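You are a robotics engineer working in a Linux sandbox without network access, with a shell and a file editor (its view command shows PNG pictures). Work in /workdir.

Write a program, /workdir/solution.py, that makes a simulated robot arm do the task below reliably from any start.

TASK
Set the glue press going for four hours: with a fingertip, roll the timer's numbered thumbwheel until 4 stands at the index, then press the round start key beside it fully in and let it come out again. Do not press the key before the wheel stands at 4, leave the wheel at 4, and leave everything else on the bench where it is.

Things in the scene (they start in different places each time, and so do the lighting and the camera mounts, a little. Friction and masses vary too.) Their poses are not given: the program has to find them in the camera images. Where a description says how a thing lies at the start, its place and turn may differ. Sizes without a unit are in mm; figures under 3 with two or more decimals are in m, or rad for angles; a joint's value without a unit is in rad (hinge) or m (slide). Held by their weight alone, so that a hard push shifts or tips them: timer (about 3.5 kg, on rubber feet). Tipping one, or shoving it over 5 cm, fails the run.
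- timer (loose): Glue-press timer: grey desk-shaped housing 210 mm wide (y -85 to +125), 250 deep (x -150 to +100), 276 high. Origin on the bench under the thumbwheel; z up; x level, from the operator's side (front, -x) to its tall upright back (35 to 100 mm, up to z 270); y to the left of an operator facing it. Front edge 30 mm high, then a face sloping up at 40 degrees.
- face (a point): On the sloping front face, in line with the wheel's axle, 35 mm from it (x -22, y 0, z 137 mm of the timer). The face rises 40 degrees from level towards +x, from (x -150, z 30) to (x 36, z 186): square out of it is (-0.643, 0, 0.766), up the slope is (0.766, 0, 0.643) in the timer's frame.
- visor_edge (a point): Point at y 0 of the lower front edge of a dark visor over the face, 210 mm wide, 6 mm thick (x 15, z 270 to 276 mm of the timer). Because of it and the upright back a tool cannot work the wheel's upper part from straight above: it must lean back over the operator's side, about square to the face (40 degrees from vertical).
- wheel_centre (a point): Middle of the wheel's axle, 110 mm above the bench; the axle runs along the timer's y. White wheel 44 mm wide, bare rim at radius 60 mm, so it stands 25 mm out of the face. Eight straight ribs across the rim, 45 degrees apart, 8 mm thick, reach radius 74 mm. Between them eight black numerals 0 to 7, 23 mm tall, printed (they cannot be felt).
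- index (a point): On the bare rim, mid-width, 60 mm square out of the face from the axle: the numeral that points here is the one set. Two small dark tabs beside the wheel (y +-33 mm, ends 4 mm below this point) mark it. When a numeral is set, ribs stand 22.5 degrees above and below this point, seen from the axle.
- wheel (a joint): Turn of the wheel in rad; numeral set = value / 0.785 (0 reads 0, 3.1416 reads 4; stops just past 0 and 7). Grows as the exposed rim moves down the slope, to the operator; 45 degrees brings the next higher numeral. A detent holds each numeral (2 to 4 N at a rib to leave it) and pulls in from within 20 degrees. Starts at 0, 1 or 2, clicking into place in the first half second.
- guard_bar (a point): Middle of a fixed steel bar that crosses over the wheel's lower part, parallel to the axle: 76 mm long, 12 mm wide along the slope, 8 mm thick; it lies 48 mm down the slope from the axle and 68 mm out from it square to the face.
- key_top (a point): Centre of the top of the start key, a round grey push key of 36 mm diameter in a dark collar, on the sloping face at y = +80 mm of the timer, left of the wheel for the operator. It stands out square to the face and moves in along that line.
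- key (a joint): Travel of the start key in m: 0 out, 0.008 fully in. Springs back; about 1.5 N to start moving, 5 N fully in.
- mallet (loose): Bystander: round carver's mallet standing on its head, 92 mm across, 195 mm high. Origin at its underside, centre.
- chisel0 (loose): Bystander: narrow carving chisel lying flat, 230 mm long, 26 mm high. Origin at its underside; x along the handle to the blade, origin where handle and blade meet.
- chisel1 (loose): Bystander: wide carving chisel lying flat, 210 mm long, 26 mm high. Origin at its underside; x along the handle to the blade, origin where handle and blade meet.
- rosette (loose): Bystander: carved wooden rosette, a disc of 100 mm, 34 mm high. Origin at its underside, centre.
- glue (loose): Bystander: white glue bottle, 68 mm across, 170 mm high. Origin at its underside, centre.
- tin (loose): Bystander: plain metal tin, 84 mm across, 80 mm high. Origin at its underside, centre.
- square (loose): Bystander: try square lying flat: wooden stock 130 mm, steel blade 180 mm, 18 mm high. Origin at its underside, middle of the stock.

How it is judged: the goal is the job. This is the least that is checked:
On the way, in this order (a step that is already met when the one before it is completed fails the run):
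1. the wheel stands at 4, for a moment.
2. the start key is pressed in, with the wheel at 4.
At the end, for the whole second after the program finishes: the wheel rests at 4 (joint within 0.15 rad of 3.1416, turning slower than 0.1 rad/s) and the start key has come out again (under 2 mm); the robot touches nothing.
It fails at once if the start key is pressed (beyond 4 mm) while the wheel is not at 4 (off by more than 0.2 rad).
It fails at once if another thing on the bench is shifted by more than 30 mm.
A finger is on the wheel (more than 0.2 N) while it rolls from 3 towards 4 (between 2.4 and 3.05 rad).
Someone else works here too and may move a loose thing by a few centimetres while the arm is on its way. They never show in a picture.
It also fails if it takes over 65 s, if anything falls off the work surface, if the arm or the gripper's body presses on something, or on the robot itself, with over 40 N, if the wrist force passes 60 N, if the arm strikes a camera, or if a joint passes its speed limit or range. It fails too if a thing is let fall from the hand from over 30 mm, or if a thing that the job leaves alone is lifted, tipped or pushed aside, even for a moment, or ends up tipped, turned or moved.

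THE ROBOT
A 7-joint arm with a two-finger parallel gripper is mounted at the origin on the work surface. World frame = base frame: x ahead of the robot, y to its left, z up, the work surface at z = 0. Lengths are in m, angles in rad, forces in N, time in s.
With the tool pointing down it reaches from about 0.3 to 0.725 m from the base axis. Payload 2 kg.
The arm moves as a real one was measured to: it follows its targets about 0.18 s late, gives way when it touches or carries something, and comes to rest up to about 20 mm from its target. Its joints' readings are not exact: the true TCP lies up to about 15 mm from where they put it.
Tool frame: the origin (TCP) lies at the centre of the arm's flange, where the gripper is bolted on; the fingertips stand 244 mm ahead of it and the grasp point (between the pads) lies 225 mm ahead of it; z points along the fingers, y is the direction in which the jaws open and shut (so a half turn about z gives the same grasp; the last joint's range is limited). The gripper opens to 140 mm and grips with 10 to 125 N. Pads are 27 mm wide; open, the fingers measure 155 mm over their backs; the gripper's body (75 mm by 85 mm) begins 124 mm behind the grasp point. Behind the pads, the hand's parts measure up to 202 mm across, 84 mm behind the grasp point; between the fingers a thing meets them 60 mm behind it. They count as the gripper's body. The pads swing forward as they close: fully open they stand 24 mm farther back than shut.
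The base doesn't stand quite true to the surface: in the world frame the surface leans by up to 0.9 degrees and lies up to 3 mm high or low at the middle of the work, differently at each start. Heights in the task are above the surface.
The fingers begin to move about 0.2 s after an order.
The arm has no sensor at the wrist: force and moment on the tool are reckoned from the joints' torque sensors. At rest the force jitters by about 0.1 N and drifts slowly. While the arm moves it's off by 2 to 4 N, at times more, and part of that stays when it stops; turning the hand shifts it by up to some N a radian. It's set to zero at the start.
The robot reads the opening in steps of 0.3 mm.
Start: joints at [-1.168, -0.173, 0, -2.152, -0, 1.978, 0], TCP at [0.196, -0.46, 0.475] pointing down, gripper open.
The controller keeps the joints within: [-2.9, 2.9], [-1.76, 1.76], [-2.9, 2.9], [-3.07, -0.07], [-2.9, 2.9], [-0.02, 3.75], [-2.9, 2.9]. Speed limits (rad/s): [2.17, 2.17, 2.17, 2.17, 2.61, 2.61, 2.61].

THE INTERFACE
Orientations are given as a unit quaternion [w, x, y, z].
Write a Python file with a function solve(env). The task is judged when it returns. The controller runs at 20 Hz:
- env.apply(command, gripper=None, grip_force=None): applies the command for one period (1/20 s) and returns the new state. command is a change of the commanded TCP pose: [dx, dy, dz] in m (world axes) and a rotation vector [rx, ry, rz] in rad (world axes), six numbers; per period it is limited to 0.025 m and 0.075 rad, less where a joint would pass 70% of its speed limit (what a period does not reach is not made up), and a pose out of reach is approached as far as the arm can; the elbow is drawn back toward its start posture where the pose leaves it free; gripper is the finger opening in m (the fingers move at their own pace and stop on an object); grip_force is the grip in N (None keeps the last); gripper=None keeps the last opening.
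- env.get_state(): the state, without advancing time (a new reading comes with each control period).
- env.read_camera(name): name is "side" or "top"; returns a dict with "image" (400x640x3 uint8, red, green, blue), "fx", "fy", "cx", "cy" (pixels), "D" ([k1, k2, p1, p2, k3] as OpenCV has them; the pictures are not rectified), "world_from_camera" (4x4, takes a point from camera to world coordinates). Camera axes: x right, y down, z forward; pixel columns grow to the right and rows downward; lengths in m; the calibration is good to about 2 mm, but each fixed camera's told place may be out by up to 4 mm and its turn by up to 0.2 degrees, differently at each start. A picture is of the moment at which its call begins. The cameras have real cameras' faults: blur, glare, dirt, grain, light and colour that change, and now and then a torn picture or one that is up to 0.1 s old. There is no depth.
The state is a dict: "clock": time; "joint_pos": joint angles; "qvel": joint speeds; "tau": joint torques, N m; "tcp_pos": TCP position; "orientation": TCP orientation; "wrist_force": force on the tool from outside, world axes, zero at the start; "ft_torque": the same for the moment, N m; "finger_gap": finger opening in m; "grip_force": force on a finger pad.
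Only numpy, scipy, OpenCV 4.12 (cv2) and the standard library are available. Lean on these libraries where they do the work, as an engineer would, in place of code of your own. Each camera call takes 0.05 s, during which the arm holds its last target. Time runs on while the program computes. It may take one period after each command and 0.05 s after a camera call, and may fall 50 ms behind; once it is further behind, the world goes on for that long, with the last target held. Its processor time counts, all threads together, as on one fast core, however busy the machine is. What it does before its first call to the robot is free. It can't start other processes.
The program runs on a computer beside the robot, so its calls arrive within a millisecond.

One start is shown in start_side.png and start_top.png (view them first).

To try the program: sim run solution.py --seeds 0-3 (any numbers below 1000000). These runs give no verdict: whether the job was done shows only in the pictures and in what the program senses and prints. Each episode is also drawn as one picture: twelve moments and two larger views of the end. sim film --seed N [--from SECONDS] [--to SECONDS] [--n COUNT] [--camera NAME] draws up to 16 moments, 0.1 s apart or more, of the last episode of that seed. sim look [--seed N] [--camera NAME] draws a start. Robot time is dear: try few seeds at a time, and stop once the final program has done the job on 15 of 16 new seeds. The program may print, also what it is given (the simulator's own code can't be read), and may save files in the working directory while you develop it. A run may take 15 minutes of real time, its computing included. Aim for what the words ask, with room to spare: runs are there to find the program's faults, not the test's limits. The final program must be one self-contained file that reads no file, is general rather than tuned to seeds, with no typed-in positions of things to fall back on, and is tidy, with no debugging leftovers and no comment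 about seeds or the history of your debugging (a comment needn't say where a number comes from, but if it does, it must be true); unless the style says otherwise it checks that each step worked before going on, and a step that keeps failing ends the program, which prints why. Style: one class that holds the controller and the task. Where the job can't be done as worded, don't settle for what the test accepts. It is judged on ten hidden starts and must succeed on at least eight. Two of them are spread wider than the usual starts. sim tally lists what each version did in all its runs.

View /workdir/start_side.png

View /workdir/start_top.png

```bash
cd /workdir; ls -la; sim --help; nproc; python3 -V
```

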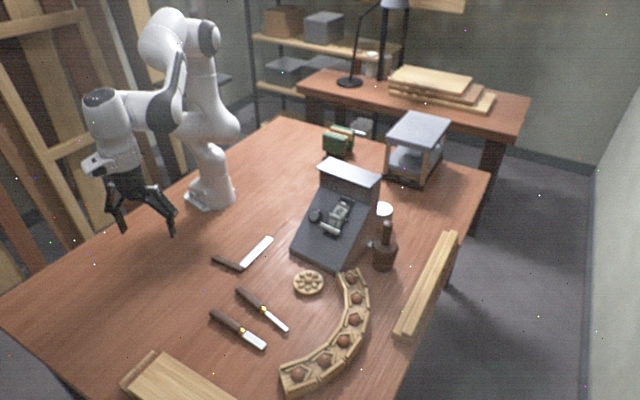

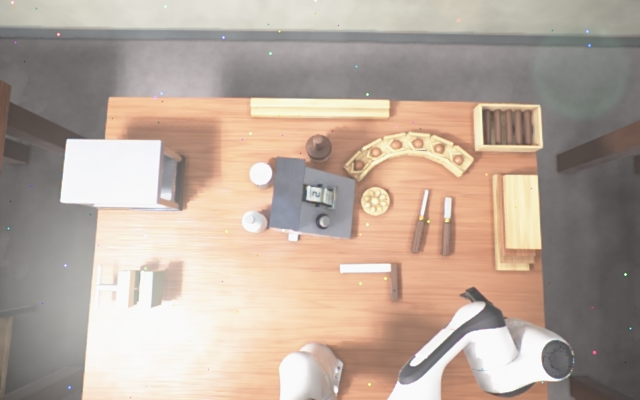

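```text
total 624
drwxr-xr-x  3 agent agent   4096 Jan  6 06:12 .
drwxr-xr-x 23 root  root    4096 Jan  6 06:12 ..
drwxr-xr-x  2 agent agent   4096 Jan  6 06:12 pics
-rw-r--r--  1 agent agent 388420 Jan  1  1970 start_side.png
-rw-r--r--  1 agent agent 234695 Jan  1  1970 start_top.png
usage: sim [-h] {run,look,film,tally} ...

positional arguments:
  {run,look,film,tally}

options:
  -h, --help            show this help message and exit
4
Python 3.13.15
```

```bash
cd /workdir; sim run --help; sim look --help; sim film --help; ls pics
mkdir -p dev data
cat > dev/grab.py <<'E'
import numpy as np, pickle, time, os
def solve(env):
    out={'side':[], 'top':[]}
    for i in range(12): env.apply([0]*6)
    for i in range(5):
        for c in out: out[c].append(env.read_camera(c))
    out['state']=env.get_state()
    n=len(os.listdir('/workdir/data'))
    pickle.dump(out,open('/workdir/data/g_%d.pkl'%int(time.time()*1000),'wb'))
    for c in ('side','top'):
        print({k:v for k,v in out[c][0].items() if k!='image'})
    print(out['state'], [a for a in dir(env) if not a.startswith('_')])
E
time sim run dev/grab.py --seeds 0-1; ls data pics
```

```text
usage: sim run [-h] [--seeds SEEDS] [--film] program

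positional arguments:
  program

options:
  -h, --help     show this help message and exit
  --seeds SEEDS
  --film
usage: sim look [-h] [--seed SEED] [--camera CAMERA]

options:
  -h, --help       show this help message and exit
  --seed SEED
  --camera CAMERA
usage: sim film [-h] [--seed SEED] [--from START] [--to STOP] [--n N]
                [--camera CAMERA]

options:
  -h, --help       show this help message and exit
  --seed SEED
  --from START
  --to STOP
  --n N
  --camera CAMERA
seed 0: ran (2.4 s)
  peaks (forces smoothed over 0.04 s; joint_speed as a share of its limit): {'wrist_N': 0.05, 'joint_speed': 0.0}
  printed:
    {'fx': 391.97, 'fy': 391.51, 'cx': 324.31, 'cy': 203.04, 'D': array([-5.293e-02,  5.821e-02,  7.000e-05,  2.400e-04, -1.911e-02]), 'world_from_camera': array([[ 0.87762828,  0.29831759, -0.37520024,  1.0282437 ],
           [ 0.47915564, -0.52416264,  0.70403367, -0.9434399 ],
           [ 0.01335968, -0.79765917, -0.60296051,  0.96742479],
           [ 0.        ,  0.        ,  0.        ,  1.        ]])}
    {'fx': 390.7, 'fy': 390.15, 'cx': 324.14, 'cy': 202.49, 'D': array([-0.05513,  0.06234, -0.00062,  0.00087, -0.02063]), 'world_from_camera': array([[-0.00590692, -0.99086509,  0.13472747,  0.36933169],
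           [-0.99996145,  0.00672817,  0.00564117, -0.02736023],
           [-0.0064961 , -0.13468895, -0.99086663,  1.38045906],
           [ 0.        ,  0.        ,  0.        ,  1.        ]])}
    {'clock': 1.1, 'joint_pos': array([-1.16800156e+00, -1.73662997e-01, -3.73341349e-07, -2.15541551e+00,
           -7.37157848e-07,  1.97836986e+00, -4.29836811e-07]), 'qvel': array([ 1.37318778e-03,  1.12423522e-03, -5.45709346e-06, -2.57671845e-04,
           -1.29518799e-03, -1.34688847e-03, -2.48485248e-03]), 'tau': array([-1.89446950e-02, -2.55682247e+01, -2.30612081e-01,  2.42930116e+01,
            6.65219922e-01,  2.60645020e+00, -1.94366993e-02]), 'tcp_pos': array([ 0.19571309, -0.45932237,  0.47346743]), 'orientation': array([-0.00093228,  0.83426234, -0.55136511, -0.00141118]), 'wrist_force': array([ 0.07555051, -0.4134349 , -0.03768673]), 'ft_torque': array([-0.07669775, -0.01478883, -0.02978555]), 'grip_force': 0.0, 'finger_gap': 0.14005800000000002} ['MotionError', 'apply', 'get_state', 'read_camera']
seed 1: ran (2.4 s)
  peaks (forces smoothed over 0.04 s; joint_speed as a share of its limit): {'wrist_N': 0.06, 'joint_speed': 0.0}
  printed:
    {'fx': 391.97, 'fy': 391.51, 'cx': 324.31, 'cy': 203.04, 'D': array([-5.293e-02,  5.821e-02,  7.000e-05,  2.400e-04, -1.911e-02]), 'world_from_camera': array([[ 0.88767943,  0.25843547, -0.38109885,  1.03972972],
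           [ 0.45925555, -0.55677947,  0.69215675, -0.91998331],
           [-0.03331016, -0.78943507, -0.61292961,  0.98115734],
           [ 0.        ,  0.        ,  0.        ,  1.        ]])}
    {'fx': 390.7, 'fy': 390.15, 'cx': 324.14, 'cy': 202.49, 'D': array([-0.05513,  0.06234, -0.00062,  0.00087, -0.02063]), 'world_from_camera': array([[-2.00882961e-02, -9.91202753e-01,  1.30818818e-01,
             3.71355607e-01],
           [-9.99797108e-01,  2.01098284e-02, -1.15658454e-03,
            -4.86441399e-03],
           [-1.48433421e-03, -1.30815510e-01, -9.91405618e-01,
             1.40241507e+00],
           [ 0.00000000e+00,  0.00000000e+00,  0.00000000e+00,
             1.00000000e+00]])}
    {'clock': 1.1, 'joint_pos': array([-1.16799886e+00, -1.73666427e-01,  5.40650960e-09, -2.15541569e+00,
            4.98503652e-07,  1.97836678e+00,  2.18696327e-07]), 'qvel': array([-0.00449525,  0.00130413,  0.00064099,  0.0002058 , -0.00049878,
            0.00041183,  0.00033134]), 'tau': array([ 3.67292277e-01, -2.56934331e+01,  2.17016998e-01,  2.44961313e+01,
            6.83066091e-01,  2.75763064e+00,  3.35120187e-04]), 'tcp_pos': array([ 0.19571424, -0.45932096,  0.47346879]), 'orientation': array([-0.00093268,  0.83426288, -0.5513643 , -0.00141082]), 'wrist_force': array([-0.23193385,  0.2011519 , -0.03243038]), 'ft_torque': array([ 0.01091403,  0.00759824, -0.01651749]), 'grip_force': 0.0, 'finger_gap': 0.14005800000000002} ['MotionError', 'apply', 'get_state', 'read_camera']
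seed 0 drawn, picture: /workdir/pics/film_2_0.png
seed 1 drawn, picture: /workdir/pics/film_2_1.png
2 run
data:
g_1799215972371.pkl
g_1799215972658.pkl

pics:
film_2_0.png
film_2_1.png

real	0m10.493s
user	0m0.033s
sys	0m0.000s
```

```bash
cd /workdir; sed -i '/print/d;/for c in (.side/d' dev/grab.py; sim run dev/grab.py --seeds 2-15 | grep -c ran
cat > dev/mont.py <<'E'
import pickle,glob,cv2,numpy as np
fs=sorted(glob.glob('data/g_*.pkl'))
for c in ('top','side'):
    ims=[]
    for f in fs:
        d=pickle.load(open(f,'rb'))
        im=np.median([x['image'] for x in d[c]],0).astype('uint8')
        ims.append(im[60:310,170:490] if c=='top' else im[100:350,180:500])
    m=np.vstack([np.hstack(ims[i:i+4]) for i in range(0,16,4)])
    cv2.imwrite(f'pics/m_{c}.png',cv2.resize(m[...,::-1],None,fx=1.4,fy=1.4,interpolation=cv2.INTER_CUBIC))
E
python3 dev/mont.py
```

View /workdir/pics/m_top.png

View /workdir/pics/m_side.png

View /workdir/pics/film_2_0.png

```text
14
```

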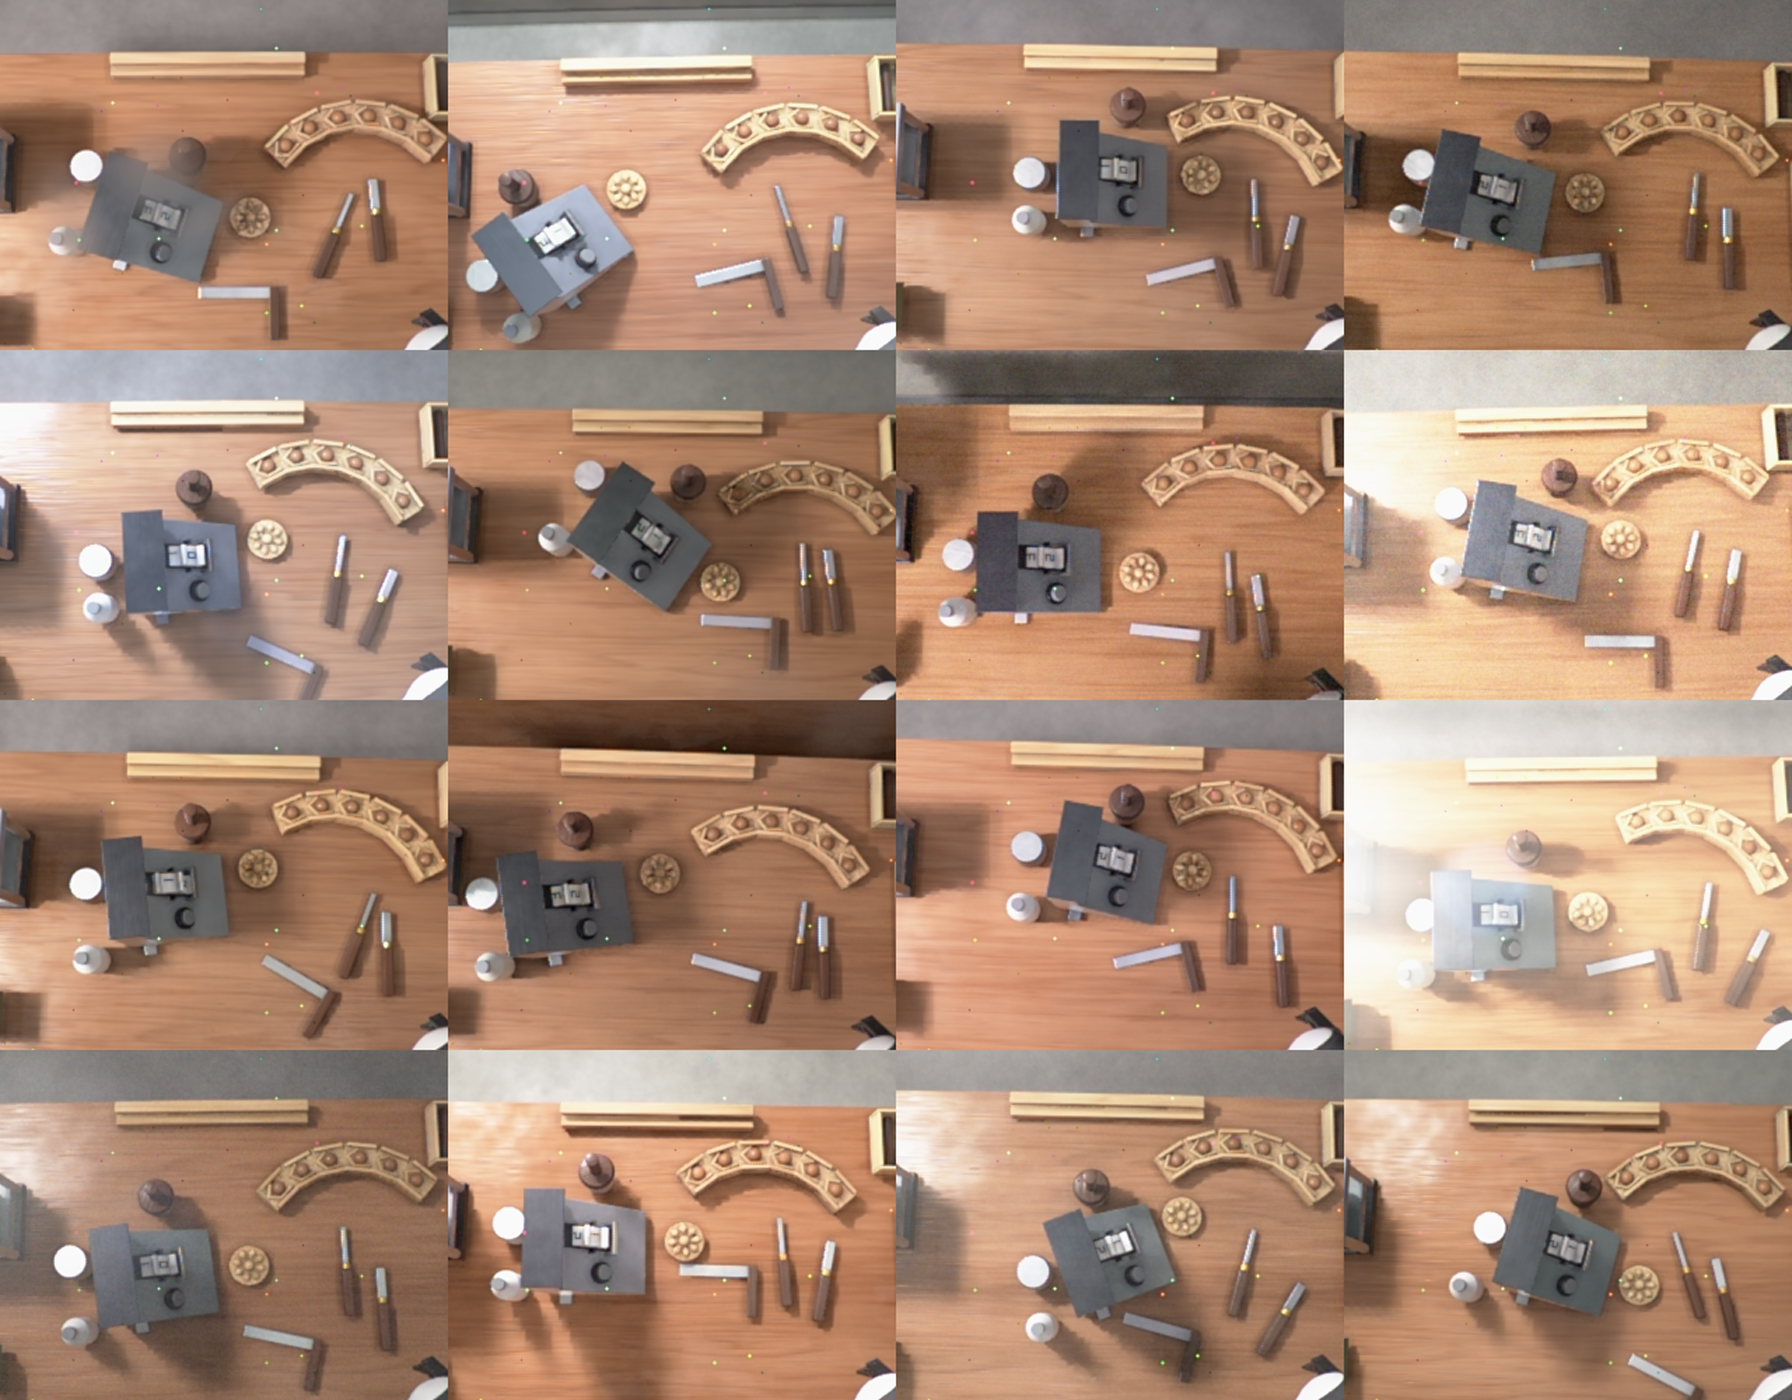

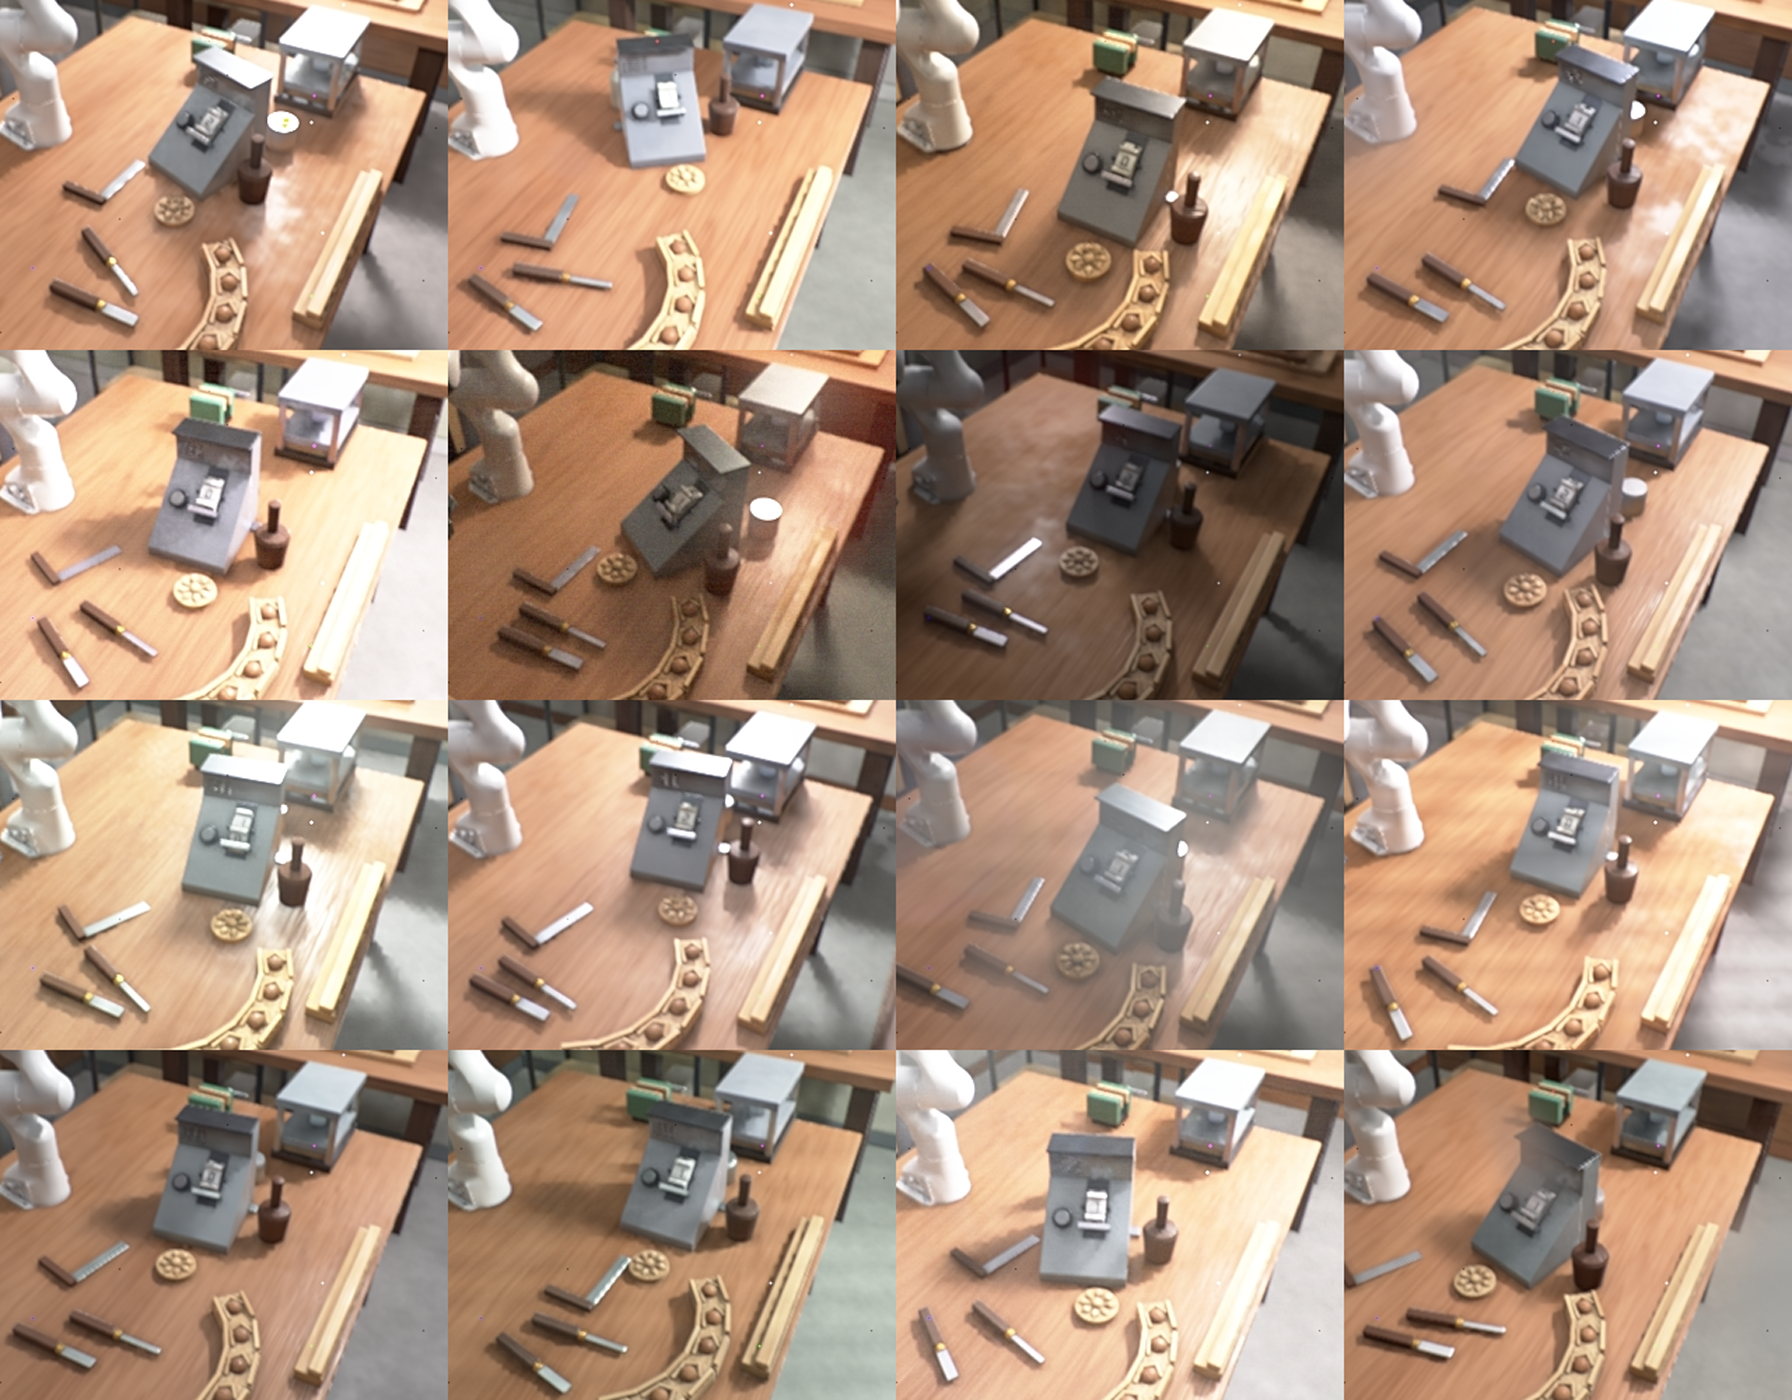

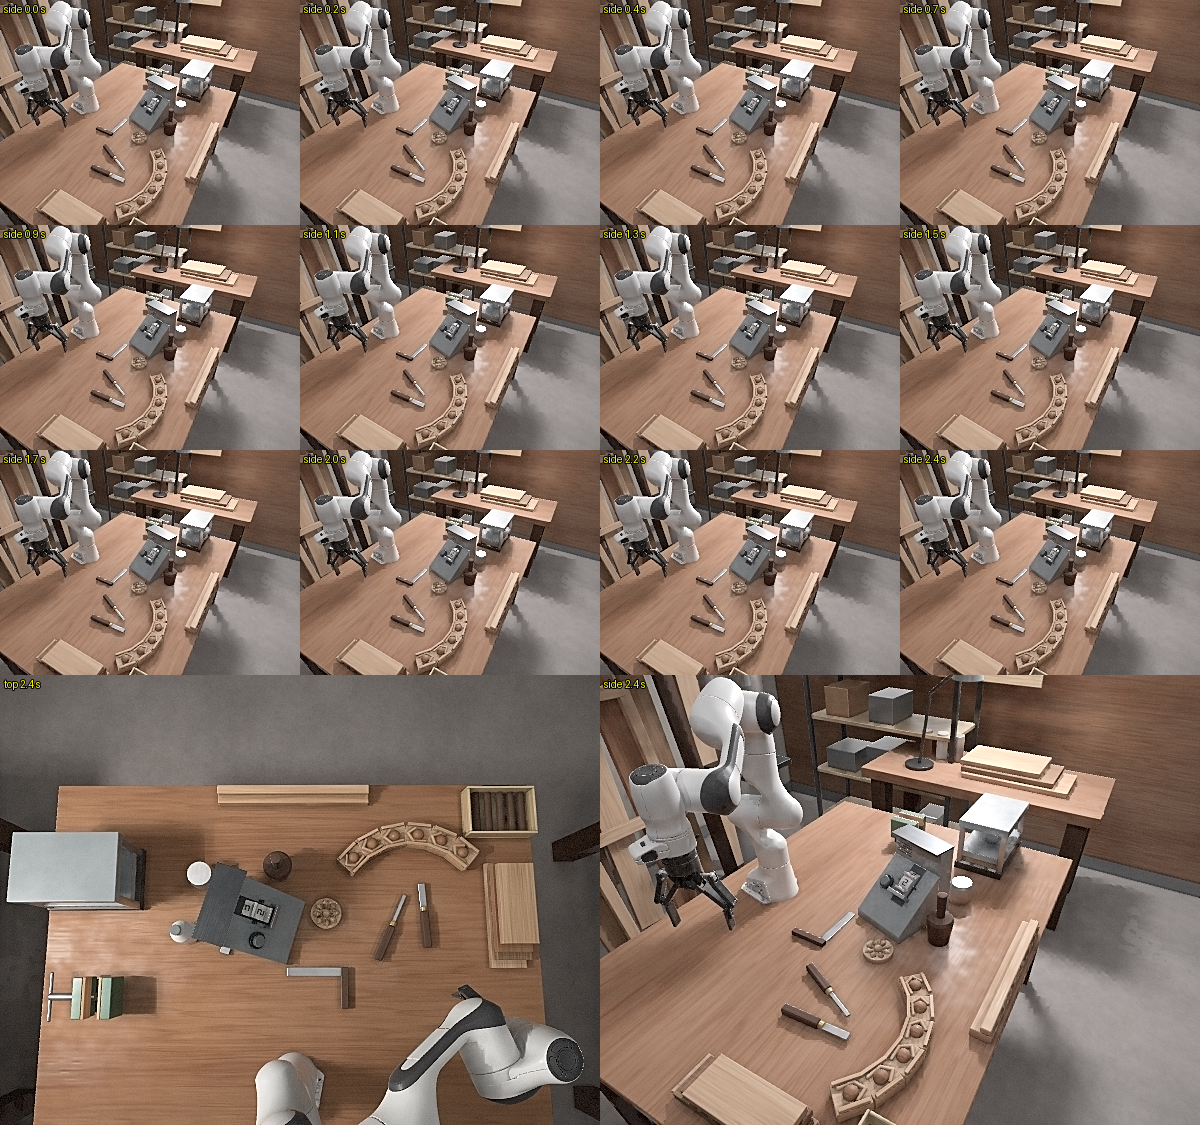

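```bash
cd /workdir; cat > dev/z.py <<'E'
import pickle,glob,cv2,numpy as np
fs=sorted(glob.glob('data/g_*.pkl'))
rows=[]
for k,ct,cs in ((2,(330,185),(340,218)),(13,(272,195),(320,215)),(6,(275,210),(345,190))):
    d=pickle.load(open(fs[k],'rb')); r=[]
    for c,(u,v) in (('top',ct),('side',cs)):
        im=np.mean([x['image'] for x in d[c]],0).astype('uint8')
        r.append(cv2.resize(im[v-55:v+55,u-65:u+65,::-1],None,fx=6,fy=6,interpolation=cv2.INTER_CUBIC))
    rows.append(np.hstack(r))
cv2.imwrite('pics/z.png',np.vstack(rows))
E
python3 dev/z.py; python3 -c "import mujoco"; python3 -c "import matplotlib"; pip list 2>/dev/null
```

View /workdir/pics/z.png

```text
Traceback (most recent call last):
  File "<string>", line 1, in <module>
    import matplotlib
ModuleNotFoundError: No module named 'matplotlib'
```

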